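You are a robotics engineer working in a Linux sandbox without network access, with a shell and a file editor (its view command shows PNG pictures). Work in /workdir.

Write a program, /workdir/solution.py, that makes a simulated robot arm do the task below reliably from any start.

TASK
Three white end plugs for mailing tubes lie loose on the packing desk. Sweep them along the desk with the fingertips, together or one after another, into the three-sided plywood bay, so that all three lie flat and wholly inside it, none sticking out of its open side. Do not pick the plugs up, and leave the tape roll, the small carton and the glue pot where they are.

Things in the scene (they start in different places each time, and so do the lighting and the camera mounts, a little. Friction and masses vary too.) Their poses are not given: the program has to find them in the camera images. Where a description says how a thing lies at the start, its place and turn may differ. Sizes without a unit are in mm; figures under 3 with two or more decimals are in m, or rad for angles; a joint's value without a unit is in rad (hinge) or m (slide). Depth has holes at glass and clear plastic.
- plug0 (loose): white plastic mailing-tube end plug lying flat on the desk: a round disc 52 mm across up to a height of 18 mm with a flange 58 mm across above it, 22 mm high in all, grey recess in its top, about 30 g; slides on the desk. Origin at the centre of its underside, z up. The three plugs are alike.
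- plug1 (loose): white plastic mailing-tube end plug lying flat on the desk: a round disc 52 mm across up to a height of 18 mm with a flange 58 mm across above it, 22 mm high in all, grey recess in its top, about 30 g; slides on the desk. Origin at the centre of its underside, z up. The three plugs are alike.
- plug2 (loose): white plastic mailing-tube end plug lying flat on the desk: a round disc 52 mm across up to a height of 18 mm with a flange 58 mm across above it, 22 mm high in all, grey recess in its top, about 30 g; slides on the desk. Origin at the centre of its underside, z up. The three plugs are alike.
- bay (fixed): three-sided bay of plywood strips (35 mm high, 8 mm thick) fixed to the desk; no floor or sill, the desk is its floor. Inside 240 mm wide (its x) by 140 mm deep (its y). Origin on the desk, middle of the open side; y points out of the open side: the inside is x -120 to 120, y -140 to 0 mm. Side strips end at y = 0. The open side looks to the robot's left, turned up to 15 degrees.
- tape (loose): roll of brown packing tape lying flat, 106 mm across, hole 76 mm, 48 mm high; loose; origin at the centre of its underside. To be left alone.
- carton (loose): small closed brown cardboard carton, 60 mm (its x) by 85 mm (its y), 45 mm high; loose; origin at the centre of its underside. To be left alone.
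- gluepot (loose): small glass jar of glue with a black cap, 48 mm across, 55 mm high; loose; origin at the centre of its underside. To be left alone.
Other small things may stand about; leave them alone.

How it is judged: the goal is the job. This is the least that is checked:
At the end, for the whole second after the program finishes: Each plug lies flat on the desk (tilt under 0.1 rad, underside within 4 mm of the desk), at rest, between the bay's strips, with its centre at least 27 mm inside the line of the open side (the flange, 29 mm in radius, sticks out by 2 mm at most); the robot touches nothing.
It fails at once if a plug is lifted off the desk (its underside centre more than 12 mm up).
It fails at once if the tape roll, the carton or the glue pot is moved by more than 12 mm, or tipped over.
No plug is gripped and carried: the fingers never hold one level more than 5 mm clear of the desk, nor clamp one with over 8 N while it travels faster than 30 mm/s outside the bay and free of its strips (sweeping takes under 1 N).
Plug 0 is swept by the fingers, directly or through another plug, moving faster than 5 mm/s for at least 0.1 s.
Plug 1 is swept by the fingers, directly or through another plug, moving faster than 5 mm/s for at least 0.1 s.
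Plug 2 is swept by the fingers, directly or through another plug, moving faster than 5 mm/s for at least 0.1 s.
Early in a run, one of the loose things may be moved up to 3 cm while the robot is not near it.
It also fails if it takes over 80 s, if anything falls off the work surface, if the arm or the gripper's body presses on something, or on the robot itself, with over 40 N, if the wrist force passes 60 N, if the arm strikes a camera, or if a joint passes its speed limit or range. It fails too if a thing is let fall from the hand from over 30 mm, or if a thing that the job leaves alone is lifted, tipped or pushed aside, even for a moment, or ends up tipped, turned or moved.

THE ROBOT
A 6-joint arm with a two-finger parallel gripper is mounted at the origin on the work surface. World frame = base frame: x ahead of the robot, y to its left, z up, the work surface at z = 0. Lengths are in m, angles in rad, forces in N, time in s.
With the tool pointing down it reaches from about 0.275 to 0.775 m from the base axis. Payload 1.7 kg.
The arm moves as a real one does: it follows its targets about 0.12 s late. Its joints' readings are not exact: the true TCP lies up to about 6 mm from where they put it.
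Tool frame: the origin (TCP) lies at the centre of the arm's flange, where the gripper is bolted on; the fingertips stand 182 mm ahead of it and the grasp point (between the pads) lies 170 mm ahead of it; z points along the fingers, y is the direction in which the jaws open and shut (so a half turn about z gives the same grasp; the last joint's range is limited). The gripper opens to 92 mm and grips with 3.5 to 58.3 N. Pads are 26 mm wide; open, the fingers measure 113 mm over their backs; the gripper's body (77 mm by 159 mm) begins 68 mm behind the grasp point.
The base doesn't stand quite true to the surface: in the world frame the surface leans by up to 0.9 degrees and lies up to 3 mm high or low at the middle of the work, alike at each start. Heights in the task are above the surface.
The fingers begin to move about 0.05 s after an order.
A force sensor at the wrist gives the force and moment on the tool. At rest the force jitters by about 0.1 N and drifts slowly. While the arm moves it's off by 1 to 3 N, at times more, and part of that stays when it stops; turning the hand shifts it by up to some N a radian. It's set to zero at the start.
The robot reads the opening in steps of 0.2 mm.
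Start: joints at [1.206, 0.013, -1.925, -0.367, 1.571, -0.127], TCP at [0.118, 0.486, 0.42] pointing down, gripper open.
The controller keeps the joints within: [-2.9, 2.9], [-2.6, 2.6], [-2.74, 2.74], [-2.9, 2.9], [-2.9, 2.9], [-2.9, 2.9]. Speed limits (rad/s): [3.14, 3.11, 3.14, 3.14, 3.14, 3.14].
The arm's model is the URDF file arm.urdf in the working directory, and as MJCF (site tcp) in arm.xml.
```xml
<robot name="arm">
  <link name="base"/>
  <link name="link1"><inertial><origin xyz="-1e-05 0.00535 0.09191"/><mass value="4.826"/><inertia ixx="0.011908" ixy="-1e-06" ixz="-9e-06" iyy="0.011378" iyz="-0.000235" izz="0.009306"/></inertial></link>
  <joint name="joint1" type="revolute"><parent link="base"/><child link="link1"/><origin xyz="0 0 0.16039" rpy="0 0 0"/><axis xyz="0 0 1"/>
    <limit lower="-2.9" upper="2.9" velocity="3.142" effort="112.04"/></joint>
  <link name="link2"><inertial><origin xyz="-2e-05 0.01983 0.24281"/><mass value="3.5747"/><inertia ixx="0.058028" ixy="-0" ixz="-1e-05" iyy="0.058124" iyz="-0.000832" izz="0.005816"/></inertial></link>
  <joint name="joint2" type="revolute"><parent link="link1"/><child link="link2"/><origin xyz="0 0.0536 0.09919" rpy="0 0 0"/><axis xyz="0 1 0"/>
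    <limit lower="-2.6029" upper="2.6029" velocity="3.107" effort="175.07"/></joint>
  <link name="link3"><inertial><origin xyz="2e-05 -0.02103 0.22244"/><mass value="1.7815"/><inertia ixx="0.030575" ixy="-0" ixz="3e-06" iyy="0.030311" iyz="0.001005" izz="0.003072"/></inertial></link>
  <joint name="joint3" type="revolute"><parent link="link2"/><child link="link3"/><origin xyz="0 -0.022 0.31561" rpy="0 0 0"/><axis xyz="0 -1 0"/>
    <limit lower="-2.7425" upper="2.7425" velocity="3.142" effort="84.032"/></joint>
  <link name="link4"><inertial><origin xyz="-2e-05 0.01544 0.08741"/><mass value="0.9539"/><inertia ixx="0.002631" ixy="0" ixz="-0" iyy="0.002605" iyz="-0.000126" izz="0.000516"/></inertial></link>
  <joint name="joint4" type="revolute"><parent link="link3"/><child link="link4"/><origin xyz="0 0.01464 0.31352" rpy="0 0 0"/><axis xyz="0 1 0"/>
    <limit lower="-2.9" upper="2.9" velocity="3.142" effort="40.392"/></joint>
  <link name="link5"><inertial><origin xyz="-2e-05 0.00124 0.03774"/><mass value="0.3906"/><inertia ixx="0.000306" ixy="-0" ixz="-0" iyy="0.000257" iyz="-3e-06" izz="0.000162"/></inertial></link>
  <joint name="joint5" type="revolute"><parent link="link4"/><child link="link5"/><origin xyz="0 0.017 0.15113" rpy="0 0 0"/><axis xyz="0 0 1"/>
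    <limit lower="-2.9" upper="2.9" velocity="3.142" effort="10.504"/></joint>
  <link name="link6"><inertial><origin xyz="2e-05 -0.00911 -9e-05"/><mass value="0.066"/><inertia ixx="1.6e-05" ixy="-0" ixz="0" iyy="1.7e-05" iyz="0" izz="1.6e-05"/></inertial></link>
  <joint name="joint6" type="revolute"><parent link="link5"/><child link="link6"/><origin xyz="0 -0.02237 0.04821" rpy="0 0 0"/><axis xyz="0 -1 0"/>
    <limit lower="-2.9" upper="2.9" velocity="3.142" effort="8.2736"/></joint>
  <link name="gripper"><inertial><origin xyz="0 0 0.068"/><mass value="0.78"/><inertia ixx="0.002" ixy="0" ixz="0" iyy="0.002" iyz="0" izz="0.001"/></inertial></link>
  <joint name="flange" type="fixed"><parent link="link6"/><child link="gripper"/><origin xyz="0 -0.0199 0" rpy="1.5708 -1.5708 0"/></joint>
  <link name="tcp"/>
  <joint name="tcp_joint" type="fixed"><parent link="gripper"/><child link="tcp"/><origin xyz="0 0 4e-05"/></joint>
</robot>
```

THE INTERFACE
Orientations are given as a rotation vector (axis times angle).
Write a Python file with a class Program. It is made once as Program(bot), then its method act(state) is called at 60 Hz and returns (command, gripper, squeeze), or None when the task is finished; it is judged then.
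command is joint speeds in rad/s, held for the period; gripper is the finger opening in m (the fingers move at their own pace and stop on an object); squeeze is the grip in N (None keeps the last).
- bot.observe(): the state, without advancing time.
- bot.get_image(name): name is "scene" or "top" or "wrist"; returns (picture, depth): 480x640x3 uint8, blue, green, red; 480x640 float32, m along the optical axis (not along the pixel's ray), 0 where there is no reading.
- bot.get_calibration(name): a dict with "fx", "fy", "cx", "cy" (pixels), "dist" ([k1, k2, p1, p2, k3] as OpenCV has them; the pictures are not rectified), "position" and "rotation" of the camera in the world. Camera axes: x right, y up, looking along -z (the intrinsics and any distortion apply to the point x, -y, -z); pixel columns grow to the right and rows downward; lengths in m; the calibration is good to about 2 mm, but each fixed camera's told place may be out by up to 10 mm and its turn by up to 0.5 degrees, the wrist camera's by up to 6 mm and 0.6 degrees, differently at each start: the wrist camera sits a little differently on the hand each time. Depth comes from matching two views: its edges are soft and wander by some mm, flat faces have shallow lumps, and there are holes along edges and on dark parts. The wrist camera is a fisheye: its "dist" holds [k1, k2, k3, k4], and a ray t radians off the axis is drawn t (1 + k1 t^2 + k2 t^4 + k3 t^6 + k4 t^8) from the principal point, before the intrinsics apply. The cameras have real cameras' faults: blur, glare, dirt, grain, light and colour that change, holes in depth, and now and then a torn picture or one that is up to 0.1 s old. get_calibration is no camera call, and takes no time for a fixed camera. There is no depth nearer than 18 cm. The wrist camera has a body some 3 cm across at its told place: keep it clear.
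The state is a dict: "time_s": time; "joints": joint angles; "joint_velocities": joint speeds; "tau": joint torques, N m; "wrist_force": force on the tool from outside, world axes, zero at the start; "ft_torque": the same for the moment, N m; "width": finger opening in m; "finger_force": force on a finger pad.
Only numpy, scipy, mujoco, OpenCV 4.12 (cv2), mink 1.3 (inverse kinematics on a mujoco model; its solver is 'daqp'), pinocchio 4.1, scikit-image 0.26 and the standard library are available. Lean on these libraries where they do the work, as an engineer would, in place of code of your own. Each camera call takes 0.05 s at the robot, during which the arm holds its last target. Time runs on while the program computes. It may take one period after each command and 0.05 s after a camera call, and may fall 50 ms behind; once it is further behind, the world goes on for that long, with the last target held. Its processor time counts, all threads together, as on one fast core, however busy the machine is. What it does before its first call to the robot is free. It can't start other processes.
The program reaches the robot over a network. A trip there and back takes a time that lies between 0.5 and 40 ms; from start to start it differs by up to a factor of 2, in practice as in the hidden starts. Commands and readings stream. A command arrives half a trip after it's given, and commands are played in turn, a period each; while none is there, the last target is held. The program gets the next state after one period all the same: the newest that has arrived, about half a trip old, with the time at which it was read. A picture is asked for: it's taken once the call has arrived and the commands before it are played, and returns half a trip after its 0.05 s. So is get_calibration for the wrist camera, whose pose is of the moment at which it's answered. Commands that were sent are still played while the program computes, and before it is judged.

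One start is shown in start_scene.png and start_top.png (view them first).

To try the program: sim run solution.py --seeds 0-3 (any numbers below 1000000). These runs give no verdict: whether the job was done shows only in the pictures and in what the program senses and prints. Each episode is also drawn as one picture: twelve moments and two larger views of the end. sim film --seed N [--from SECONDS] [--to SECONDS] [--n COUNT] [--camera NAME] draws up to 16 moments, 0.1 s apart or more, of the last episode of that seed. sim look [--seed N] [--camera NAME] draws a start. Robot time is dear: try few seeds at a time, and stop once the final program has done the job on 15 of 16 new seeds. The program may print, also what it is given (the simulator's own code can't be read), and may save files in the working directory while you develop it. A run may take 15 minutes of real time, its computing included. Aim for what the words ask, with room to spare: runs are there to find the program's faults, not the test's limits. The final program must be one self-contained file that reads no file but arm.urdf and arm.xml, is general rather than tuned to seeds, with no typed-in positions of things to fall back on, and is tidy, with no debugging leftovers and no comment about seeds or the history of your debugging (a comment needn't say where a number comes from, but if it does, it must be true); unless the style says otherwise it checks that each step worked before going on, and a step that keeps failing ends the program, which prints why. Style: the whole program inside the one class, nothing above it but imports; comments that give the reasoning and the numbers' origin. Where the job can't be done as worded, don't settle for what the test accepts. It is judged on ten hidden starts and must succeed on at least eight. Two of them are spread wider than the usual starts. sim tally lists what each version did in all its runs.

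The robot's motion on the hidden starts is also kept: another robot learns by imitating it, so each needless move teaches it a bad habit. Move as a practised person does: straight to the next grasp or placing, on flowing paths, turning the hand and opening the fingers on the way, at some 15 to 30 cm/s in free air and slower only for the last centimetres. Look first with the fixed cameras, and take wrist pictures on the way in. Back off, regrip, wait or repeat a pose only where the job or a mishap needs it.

View /workdir/start_scene.png

View /workdir/start_top.png

```bash
cd /workdir; ls -la; cat arm.xml; sim --help; nproc
```

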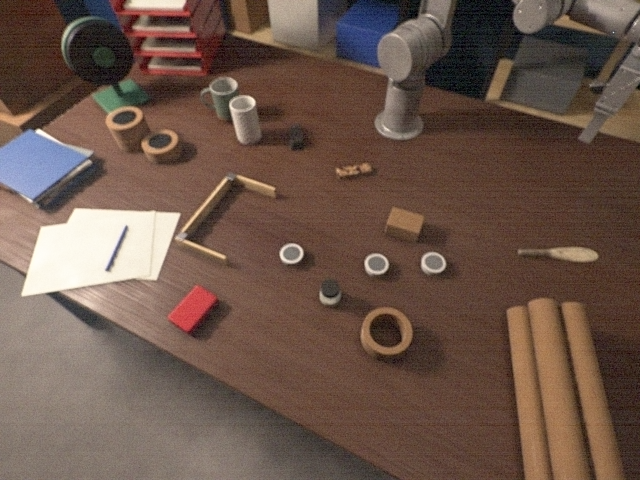

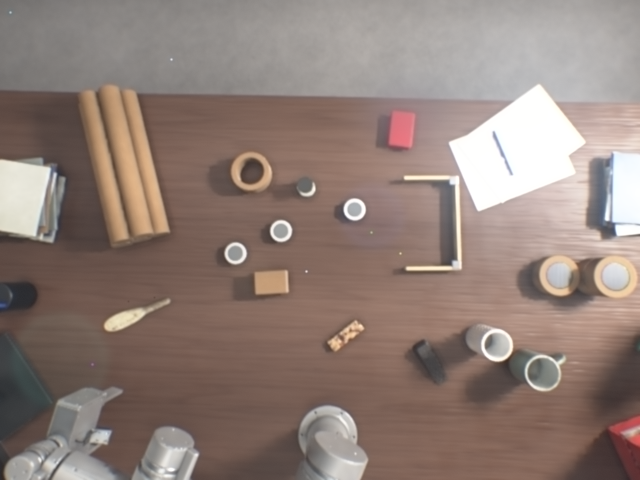

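```text
total 852
drwxr-xr-x  3 agent agent   4096 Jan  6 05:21 .
drwxr-xr-x 23 root  root    4096 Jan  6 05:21 ..
-rw-r--r--  1 agent agent   3042 Jan  1  1970 arm.urdf
-rw-r--r--  1 agent agent   2078 Jan  1  1970 arm.xml
drwxr-xr-x  2 agent agent   4096 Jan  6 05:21 pics
-rw-r--r--  1 agent agent 559434 Jan  1  1970 start_scene.png
-rw-r--r--  1 agent agent 290772 Jan  1  1970 start_top.png
<mujoco model="arm">
  <compiler angle="radian" eulerseq="XYZ"/>
  <worldbody>
    <body name="link1" pos="0 0 0.16039" euler="0 0 0">
      <joint name="joint1" axis="0 0 1" range="-2.9 2.9" armature="2.47"/>
      <inertial pos="-1e-05 0.00535 0.09191" mass="4.826" fullinertia="0.011908 0.011378 0.009306 -1e-06 -9e-06 -0.000235"/>
      <body name="link2" pos="0 0.0536 0.09919" euler="0 0 0">
        <joint name="joint2" axis="0 1 0" range="-2.6029 2.6029" armature="6.54"/>
        <inertial pos="-2e-05 0.01983 0.24281" mass="3.5747" fullinertia="0.058028 0.058124 0.005816 -0 -1e-05 -0.000832"/>
        <body name="link3" pos="0 -0.022 0.31561" euler="0 0 0">
          <joint name="joint3" axis="0 -1 0" range="-2.7425 2.7425" armature="2.24"/>
          <inertial pos="2e-05 -0.02103 0.22244" mass="1.7815" fullinertia="0.030575 0.030311 0.003072 -0 3e-06 0.001005"/>
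          <body name="link4" pos="0 0.01464 0.31352" euler="0 0 0">
            <joint name="joint4" axis="0 1 0" range="-2.9 2.9" armature="0.344"/>
            <inertial pos="-2e-05 0.01544 0.08741" mass="0.9539" fullinertia="0.002631 0.002605 0.000516 0 -0 -0.000126"/>
            <body name="link5" pos="0 0.017 0.15113" euler="0 0 0">
              <joint name="joint5" axis="0 0 1" range="-2.9 2.9" armature="0.0664"/>
              <inertial pos="-2e-05 0.00124 0.03774" mass="0.3906" fullinertia="0.000306 0.000257 0.000162 -0 -0 -3e-06"/>
              <body name="link6" pos="0 -0.02237 0.04821" euler="0 0 0">
                <joint name="joint6" axis="0 -1 0" range="-2.9 2.9" armature="0.0193"/>
                <inertial pos="2e-05 -0.00911 -9e-05" mass="0.066" fullinertia="1.6e-05 1.7e-05 1.6e-05 -0 0 0"/>
                <body name="gripper" pos="0 -0.0199 0" euler="1.5708 -1.5708 0">
                  <inertial pos="0 0 0.068" mass="0.78" diaginertia="0.002 0.002 0.001"/>
                  <site name="tcp" pos="0 0 4e-05"/>
                </body>
              </body>
            </body>
          </body>
        </body>
      </body>
    </body>
  </worldbody>
</mujoco>usage: sim [-h] {run,look,film,tally} ...

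positional arguments:
  {run,look,film,tally}

options:
  -h, --help            show this help message and exit
4
```

```bash
cd /workdir; for c in run look film tally; do sim $c --help; done; sim look --seed 1 --camera top; ls pics; python -c "import sys;print(sys.version)"; python -c "import matplotlib"
```

```text
usage: sim run [-h] [--seeds SEEDS] [--film] program

positional arguments:
  program

options:
  -h, --help     show this help message and exit
  --seeds SEEDS
  --film
usage: sim look [-h] [--seed SEED] [--camera CAMERA]

options:
  -h, --help       show this help message and exit
  --seed SEED
  --camera CAMERA
usage: sim film [-h] [--seed SEED] [--from START] [--to STOP] [--n N]
                [--camera CAMERA]

options:
  -h, --help       show this help message and exit
  --seed SEED
  --from START
  --to STOP
  --n N
  --camera CAMERA
usage: sim tally [-h] [program]

positional arguments:
  program

options:
  -h, --help  show this help message and exit
picture: /workdir/pics/look_1.png
look_1.png
3.13.15 (main, Aug  5 2026, 12:25:43) [GCC 15.3.0]
Traceback (most recent call last):
  File "<string>", line 1, in <module>
    import matplotlib
ModuleNotFoundError: No module named 'matplotlib'
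```

```bash
cd /workdir; for s in 2 3 4 5 6 7 8 9 10 11 12; do sim look --seed $s --camera top >/dev/null; done; python -c "
import cv2,numpy as np
im=[cv2.imread(f'pics/look_{s}.png') for s in range(1,13)]
print(im[0].shape)
im=[i[60:400,120:560] for i in im]
cv2.imwrite('pics/m.png',np.vstack([np.hstack(im[k*4:k*4+4]) for k in range(3)]))"
```

View /workdir/pics/m.png

```text
(480, 640, 3)
```

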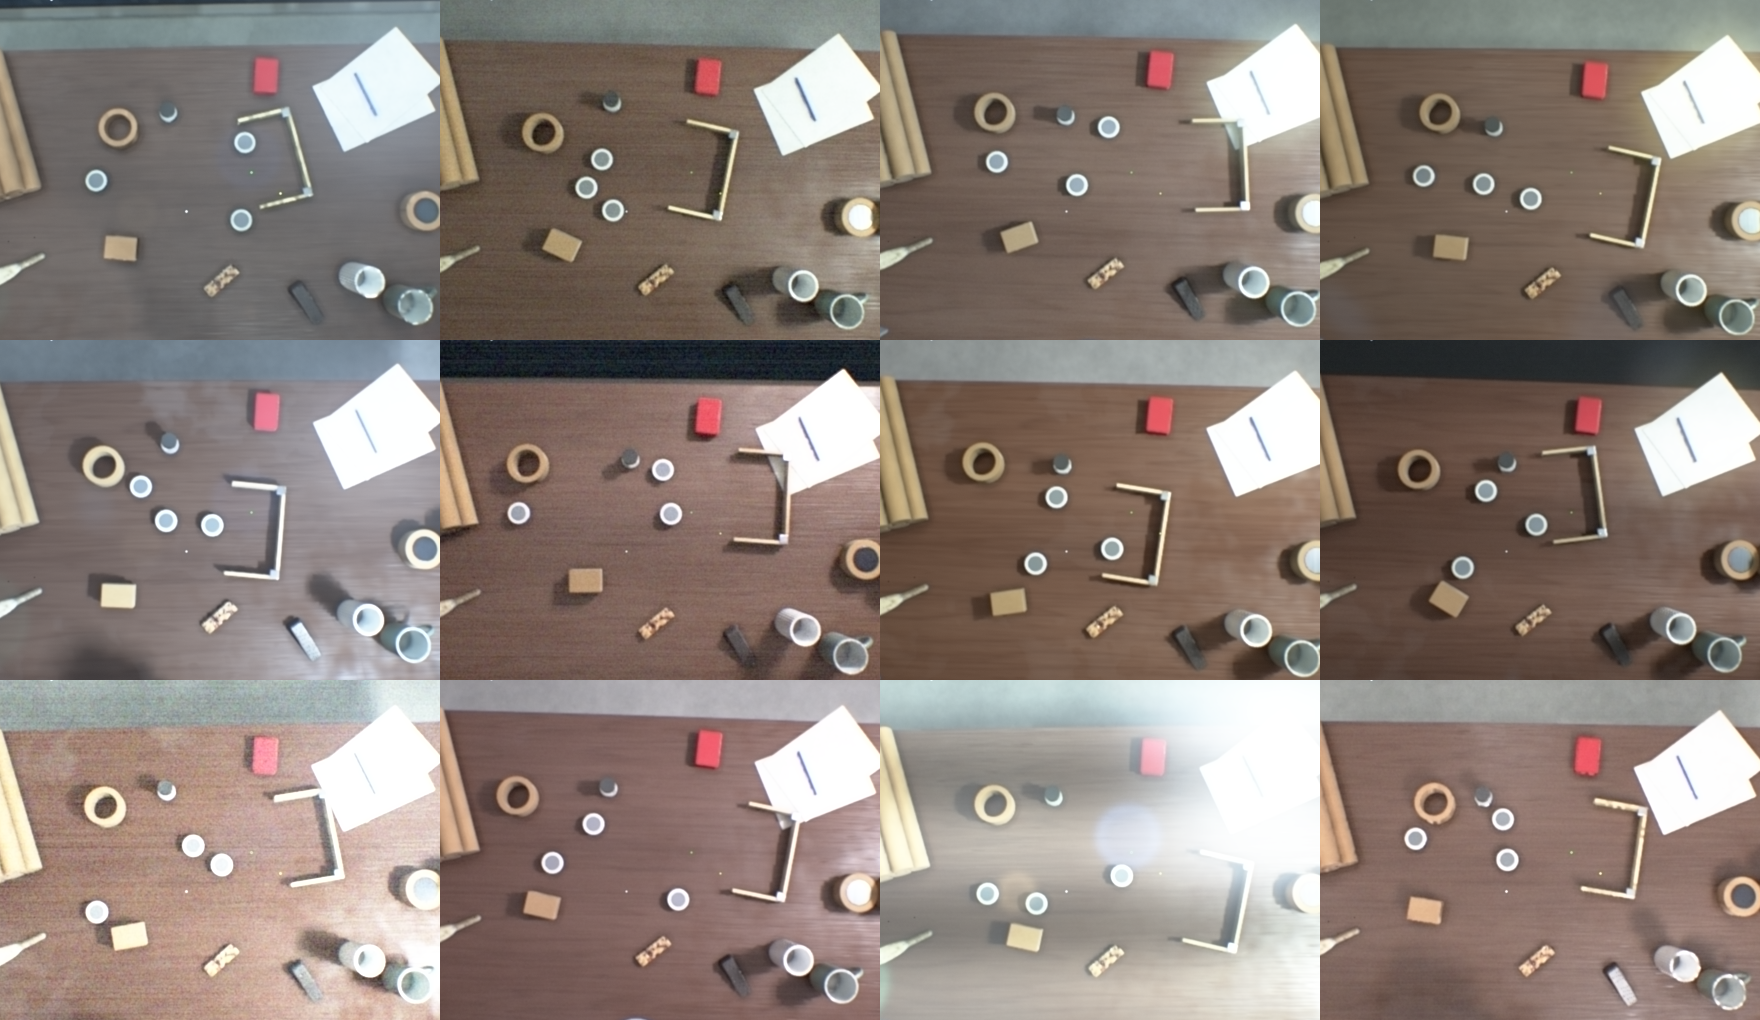

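```bash
mkdir -p /workdir/dev /workdir/data; cd /workdir; cat > dev/cap.py <<'E'
import numpy as np, pickle, time, os
class Program:
    def __init__(s,bot):
        s.bot=bot
    def act(s,st):
        d={'st':st}
        for n in ['top','scene','wrist']:
            d[n]=[s.bot.get_image(n) for _ in range(3 if n!='wrist' else 1)]
            d[n+'_cal']=s.bot.get_calibration(n)
        k=len([f for f in os.listdir('/workdir/data') if f.startswith('cap')])
        fn=f'/workdir/data/cap_{os.getpid()}_{int(time.time()*1000)%100000000}.pkl'
        pickle.dump(d,open(fn,'wb'))
        print(fn)
        for n in ['top','scene','wrist']: print(n,d[n+'_cal'])
        print(st)
        return None
E
sim run dev/cap.py --seeds 1-1
```

```text
seed 1: ran (1.67 s)
  peaks (forces smoothed over 0.04 s; joint_speed as a share of its limit): {'wrist_N': 0.04, 'joint_speed': 0.0}
  printed:
    /workdir/data/cap_1644_12958488.pkl
    top {'fx': 423.28, 'fy': 423.28, 'cx': 319.5, 'cy': 239.5, 'dist': array([-0.05,  0.06,  0.  ,  0.  ,  0.  ]), 'position': array([0.43868866, 0.01516135, 1.1924094 ]), 'rotation': array([ 0.07740777, -0.06176692, -1.59017585])}
    scene {'fx': 387.23, 'fy': 386.7, 'cx': 327.84, 'cy': 244.24, 'dist': array([0., 0., 0., 0., 0.]), 'position': array([1.06187961, 0.22848011, 0.79567292]), 'rotation': array([0.42599392, 0.5976461 , 1.88520454])}
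    wrist {'fx': 246.68800000000002, 'fy': 246.68000000000004, 'cx': 319.104, 'cy': 249.38000000000002, 'dist': array([-2.257e-02,  2.700e-03, -1.720e-03, -2.000e-05]), 'position': array([0.13186944, 0.55153271, 0.39953235]), 'rotation': array([-0.23832237,  0.02801524, -0.23629527])}
    {'time_s': 0.0, 'joints': array([ 1.20620659,  0.01330174, -1.92600507, -0.36720533,  1.570805  ,
           -0.12679671]), 'joint_velocities': array([-0.00023914,  0.0001261 , -0.0008243 ,  0.00032053,  0.00084247,
            0.00063602]), 'tau': array([ -0.07958528, -13.40083165,  15.51250396,  -3.21677137,
             0.04255433,   0.05611217]), 'wrist_force': array([0., 0., 0.]), 'ft_torque': array([0.00638157, 0.00425413, 0.00240464]), 'finger_force': 0.0, 'width': 0.091956}
1 run
```

```bash
cd /workdir; mv data/cap_*.pkl data/s1.pkl; for s in 3 5 9 11 12 8; do sim run dev/cap.py --seeds $s-$s | grep -E "^    (top|wrist)" | cut -c 1-20,110-; mv data/cap_*.pkl data/s$s.pkl; done
cat > dev/v.py <<'E'
import numpy as np,cv2,pickle
from scipy.spatial.transform import Rotation as R
def cloud(dep,c,fish=False):
    u,v=np.meshgrid(np.arange(640.),np.arange(480.))
    K=np.array([[c['fx'],0,c['cx']],[0,c['fy'],c['cy']],[0,0,1]])
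    p=np.stack([u,v],-1).reshape(-1,1,2)
    n=(cv2.fisheye.undistortPoints(p,K,c['dist']) if fish else cv2.undistortPoints(p,K,c['dist'])).reshape(480,640,2)
    P=np.stack([n[...,0]*dep,-n[...,1]*dep,-dep],-1)
    return P@R.from_rotvec(c['rotation']).as_matrix().T+c['position']
def hv(P,dep,lo=-.015,hi=.065):
    im=cv2.applyColorMap(np.clip((P[...,2]-lo)/(hi-lo)*255,0,255).astype(np.uint8),cv2.COLORMAP_TURBO); im[dep==0]=0
    return im
if __name__=='__main__':
  rows=[]
  for s in [1,11,9]:
    d=pickle.load(open(f'data/s{s}.pkl','rb'))
    r=[]
    for n in ['top','scene','wrist']:
        im,dep=d[n][0]; P=cloud(dep,d[n+'_cal'],n=='wrist'); r.append(hv(P,dep))
    rows.append(np.hstack(r))
  d=pickle.load(open(f'data/s11.pkl','rb'))
  rows.append(np.hstack([d[n][0][0] for n in ['top','scene','wrist']]))
  cv2.imwrite('pics/m.png',np.vstack(rows))
E
python dev/v.py
```

View /workdir/pics/m.png

```text
    top {'fx': 423.2  ]), 'position': array([0.46628213, 0.01359944, 1.20198108]), 'rotation': array([ 0.05208582, -0.03183371, -1.54724665])}
    wrist {'fx': 246': array([-2.257e-02,  2.700e-03, -1.720e-03, -2.000e-05]), 'position': array([0.13186765, 0.55153627, 0.39953538]), 'rotation': array([-0.23832237,  0.02801524, -0.23629527])}
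    top {'fx': 423.2  ]), 'position': array([0.45062729, 0.02575305, 1.18284295]), 'rotation': array([ 0.04878955, -0.06863269, -1.58826076])}
    wrist {'fx': 246': array([-2.257e-02,  2.700e-03, -1.720e-03, -2.000e-05]), 'position': array([0.1318616 , 0.55154309, 0.39952537]), 'rotation': array([-0.23832237,  0.02801524, -0.23629527])}
    top {'fx': 423.2  ]), 'position': array([0.45372719, 0.01535536, 1.19893024]), 'rotation': array([ 0.07177559, -0.06930976, -1.59844024])}
    wrist {'fx': 246': array([-2.257e-02,  2.700e-03, -1.720e-03, -2.000e-05]), 'position': array([0.13186341, 0.55152909, 0.39949765]), 'rotation': array([-0.23835567,  0.0280236 , -0.23629423])}
    top {'fx': 423.2  ]), 'position': array([0.44566235, 0.00556332, 1.2044811 ]), 'rotation': array([ 0.07789895, -0.0476653 , -1.57593923])}
    wrist {'fx': 246': array([-2.257e-02,  2.700e-03, -1.720e-03, -2.000e-05]), 'position': array([0.13186348, 0.55153845, 0.39951874]), 'rotation': array([-0.23832237,  0.02801524, -0.23629527])}
    top {'fx': 423.2  ]), 'position': array([0.45818289, 0.02100551, 1.18576601]), 'rotation': array([ 0.05446836, -0.06530917, -1.56743316])}
    wrist {'fx': 246': array([-2.257e-02,  2.700e-03, -1.720e-03, -2.000e-05]), 'position': array([0.13186251, 0.55153494, 0.39951482]), 'rotation': array([-0.23835567,  0.0280236 , -0.23629423])}
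    top {'fx': 423.2  ]), 'position': array([0.47262125, 0.02041653, 1.19134222]), 'rotation': array([ 0.03288027, -0.06473769, -1.54765343])}
    wrist {'fx': 246': array([-2.257e-02,  2.700e-03, -1.720e-03, -2.000e-05]), 'position': array([0.13185827, 0.55153862, 0.39950361]), 'rotation': array([-0.23835567,  0.0280236 , -0.23629423])}
```

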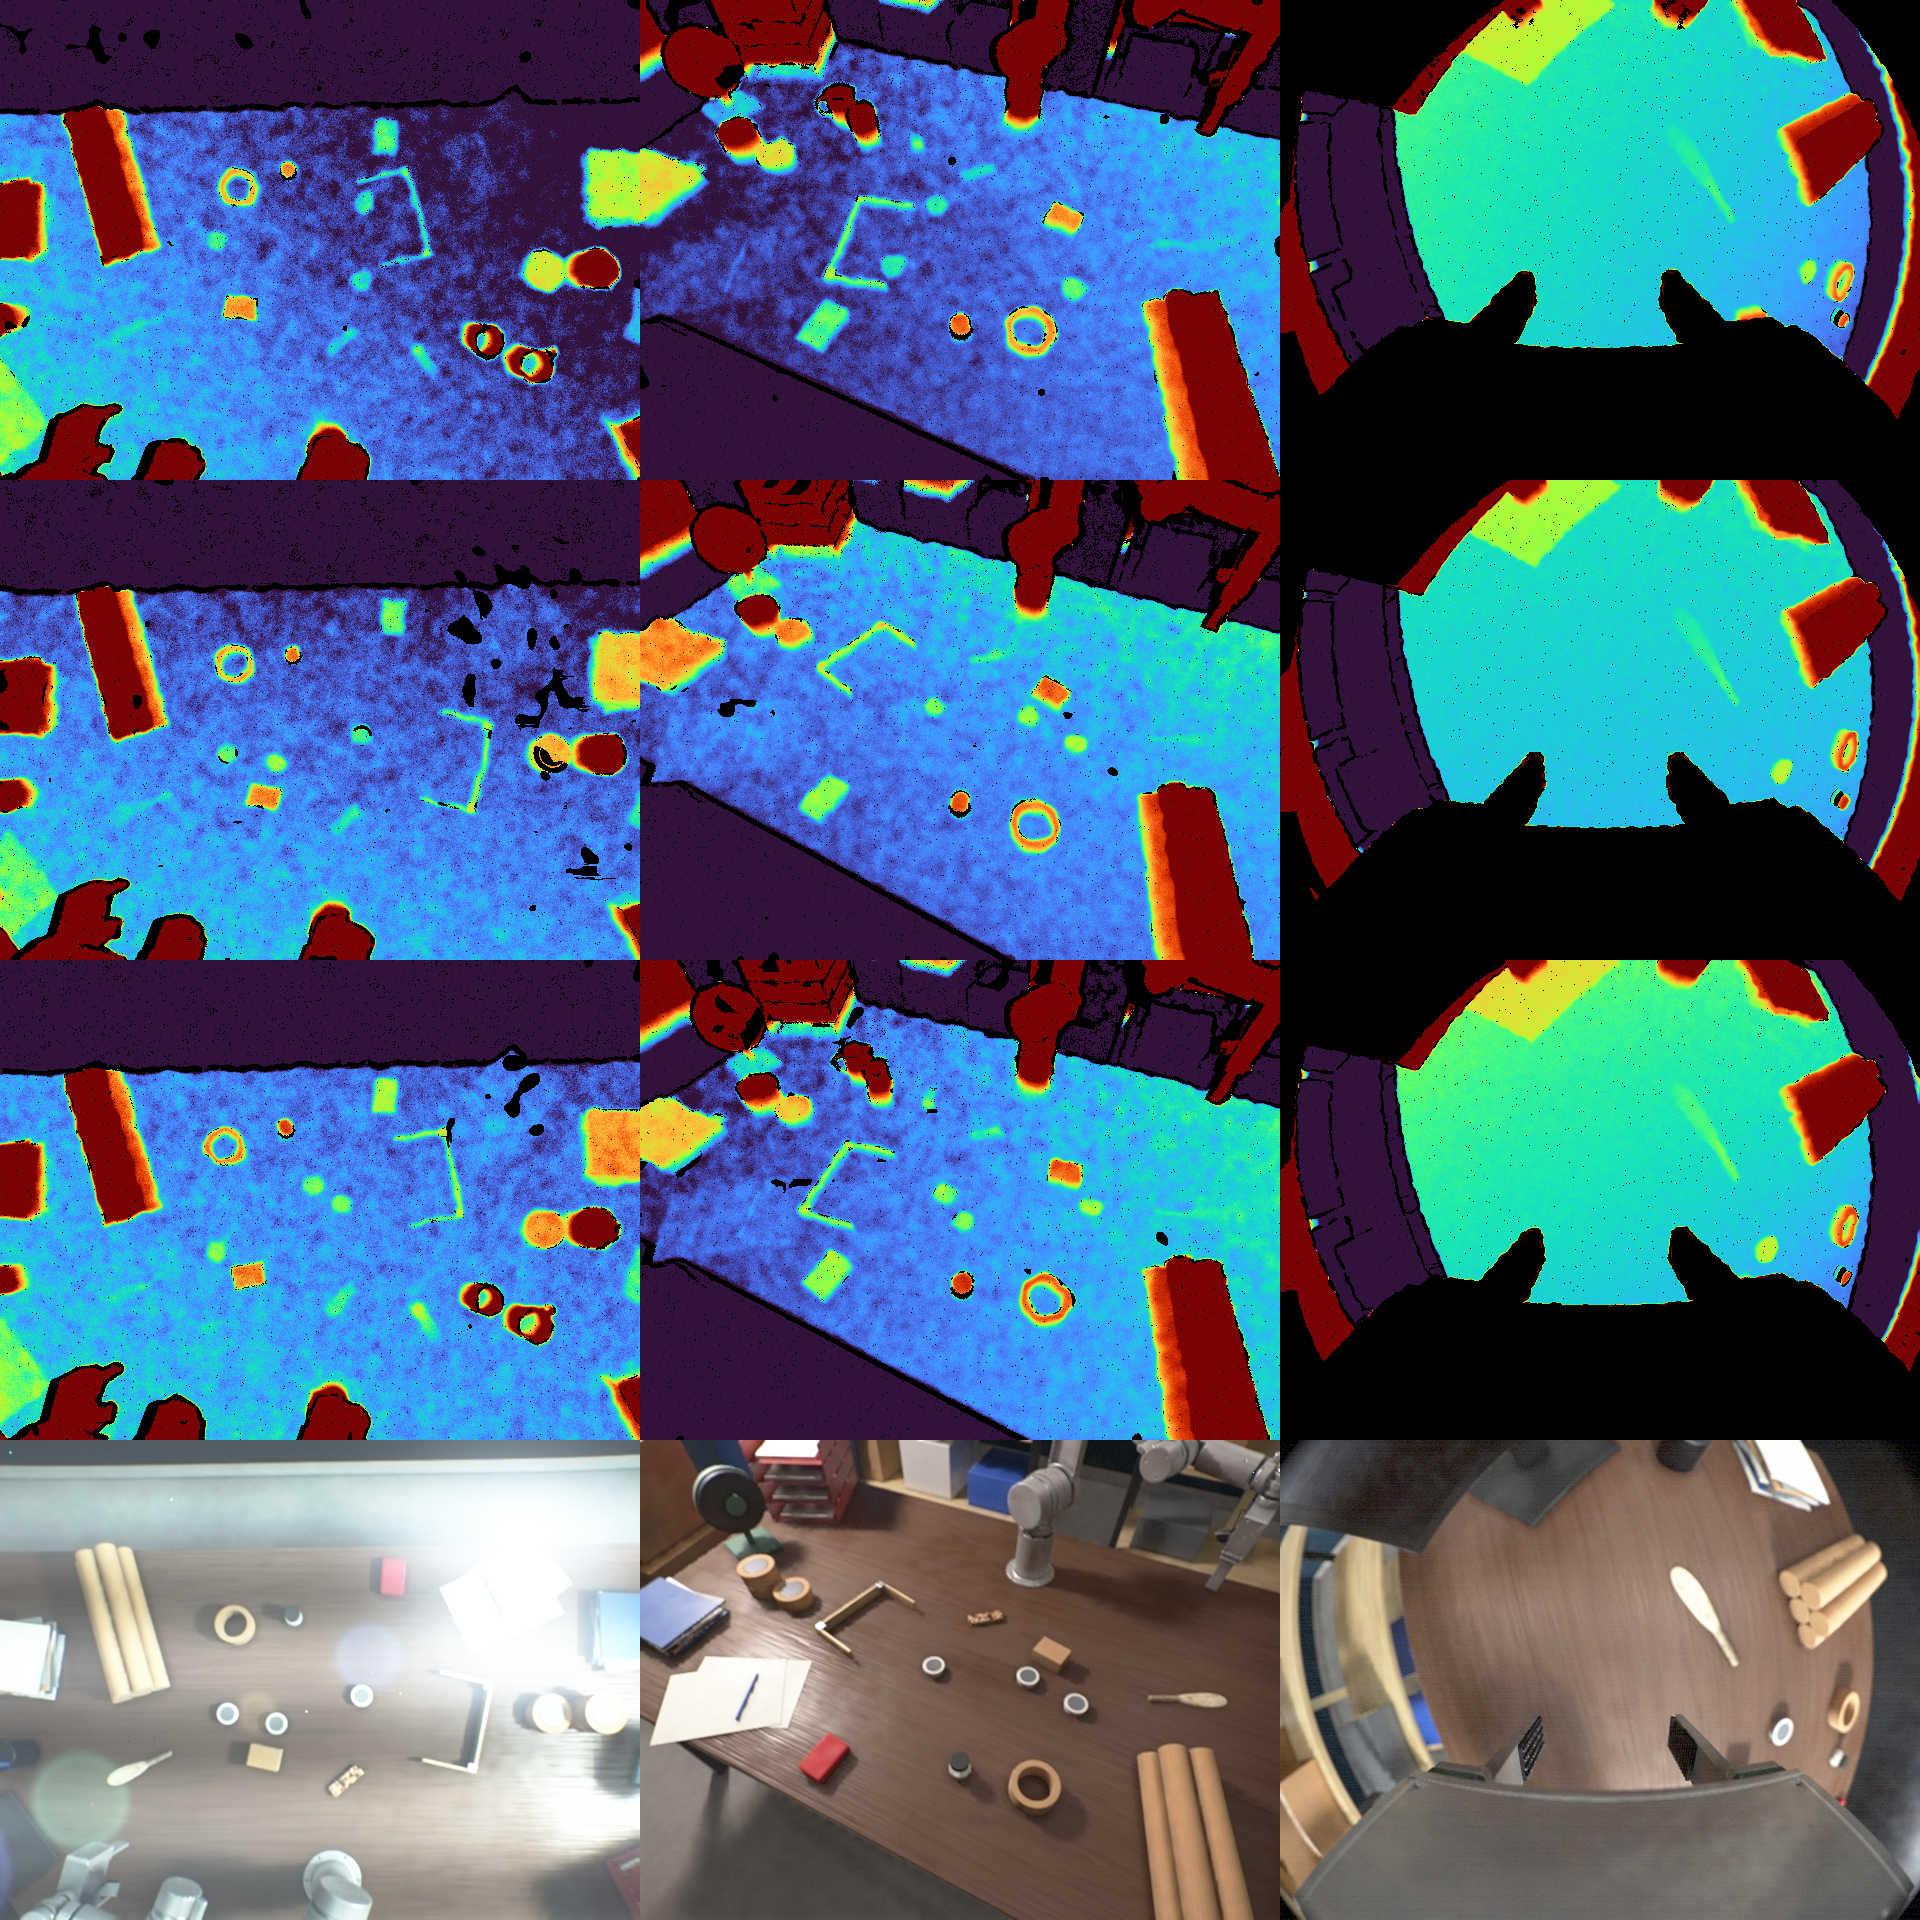

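```bash
cd /workdir; cat > dev/a.py <<'E'
import sys; sys.path.insert(0,'dev')
from v import *
import mujoco
m=mujoco.MjModel.from_xml_path('arm.xml'); D=mujoco.MjData(m)
np.set_printoptions(precision=4,suppress=True)
def plane(P):
    A=np.c_[P[:,:2]-[.48,0],np.ones(len(P))]; k=np.abs(P[:,2])<.04
    for t in [.012,.008,.006,.006]:
        c=np.linalg.lstsq(A[k],P[k,2],rcond=None)[0]; k=np.abs(A@c-P[:,2])<t
    return c,np.std((A@c-P[:,2])[k])
rows=[]
for s in [1,3,5,8,9,11,12]:
    d=pickle.load(open(f'data/s{s}.pkl','rb'))
    D.qpos[:]=d['st']['joints']; mujoco.mj_kinematics(m,D)
    Rt=D.site_xmat[0].reshape(3,3); c=d['wrist_cal']
    if s==1: print(Rt,D.site_xpos,Rt.T@(c['position']-D.site_xpos[0]),Rt.T@R.from_rotvec(c['rotation']).as_matrix())
    for n in ['top','scene','wrist']:
        im,dep=d[n][0]; P=cloud(dep,d[n+'_cal'],n=='wrist')[dep>0]
        k=(P[:,0]>.2)&(P[:,0]<.75)&(abs(P[:,1])<.45) if n!='wrist' else np.hypot(P[:,0]-.13,P[:,1]-.55)<.3
        print(s,n,*plane(P[k]),end=' | ')
    dd=[x[1] for x in d['top']]; k=(dd[0]>0)&(dd[1]>0)&(dd[0]<1.25)
    print(np.std(cv2.blur(dd[0]-dd[1],(5,5))[200:300,300:350]))
    im,dep=d['wrist'][0]; im=cv2.resize(im[250:370,190:450],None,fx=3,fy=3,interpolation=cv2.INTER_CUBIC)
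    mk=cv2.resize(cv2.medianBlur((dep[250:370,190:450]==0).astype(np.uint8),3),None,fx=3,fy=3,interpolation=0)
    cv2.drawContours(im,cv2.findContours(mk,cv2.RETR_LIST,1)[0],-1,(0,255,0),1); rows.append(im)
rows.append(rows[0]*0)
cv2.imwrite('pics/m.png',np.vstack([np.hstack(rows[i:i+2]) for i in (0,2,4,6)]))
E
python dev/a.py
```

View /workdir/pics/m.png

```text
[[ 0.2356  0.9719 -0.0005]
 [ 0.9719 -0.2356 -0.0012]
 [-0.0013 -0.0002 -1.    ]] [[0.1178 0.4859 0.4197]] [ 0.0671 -0.0017  0.02  ] [[ 0.0004  0.9718  0.2359]
 [ 1.     -0.0003 -0.0007]
 [-0.0006  0.2359 -0.9718]]
1 top [-0.0115  0.0135 -0.0075] 0.002776393887537442 | 1 scene [-0.0073  0.0097 -0.0058] 0.0023385591371682933 | 1 wrist [-0.0102  0.0114  0.0002] 0.0010432114830825686 | 0.02109933
3 top [-0.0113 -0.0008  0.0068] 0.0027313071864660085 | 3 scene [-0.0072  0.0028 -0.0027] 0.002360589559445635 | 3 wrist [-0.0126  0.0116  0.0004] 0.0010449486894244702 | 0.020926796
5 top [-0.0102  0.0065 -0.0073] 0.002748239847240868 | 5 scene [-0.0129  0.0022  0.0095] 0.002298753537775896 | 5 wrist [-0.0066  0.0135 -0.0009] 0.0010701408195588923 | 0.025246272
8 top [-0.0089  0.0058  0.0005] 0.0027577332191125537 | 8 scene [-0.0055  0.0003  0.0014] 0.0023136712658115965 | 8 wrist [-0.0028  0.0104  0.0087] 0.0010395793493136786 | 0.07968609
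9 top [-0.0088  0.0039 -0.    ] 0.0027330642651987674 | 9 scene [-0.0064  0.0119 -0.0002] 0.002355059772624701 | 9 wrist [-0.0042  0.0189  0.0003] 0.0010409630109593391 | 0.032605357
11 top [-0.0138  0.0042 -0.0041] 0.0027640808654751732 | 11 scene [-0.0119  0.0032  0.    ] 0.0023606534532024763 | 11 wrist [0.0004 0.0098 0.0029] 0.0010393019982533405 | 0.023715166
12 top [-0.0049  0.0112  0.0009] 0.002746325011339457 | 12 scene [-0.0018  0.0007 -0.0051] 0.0024722061215142507 | 12 wrist [-0.0125  0.0131  0.0011] 0.0010622028418071066 | 0.024471913
```

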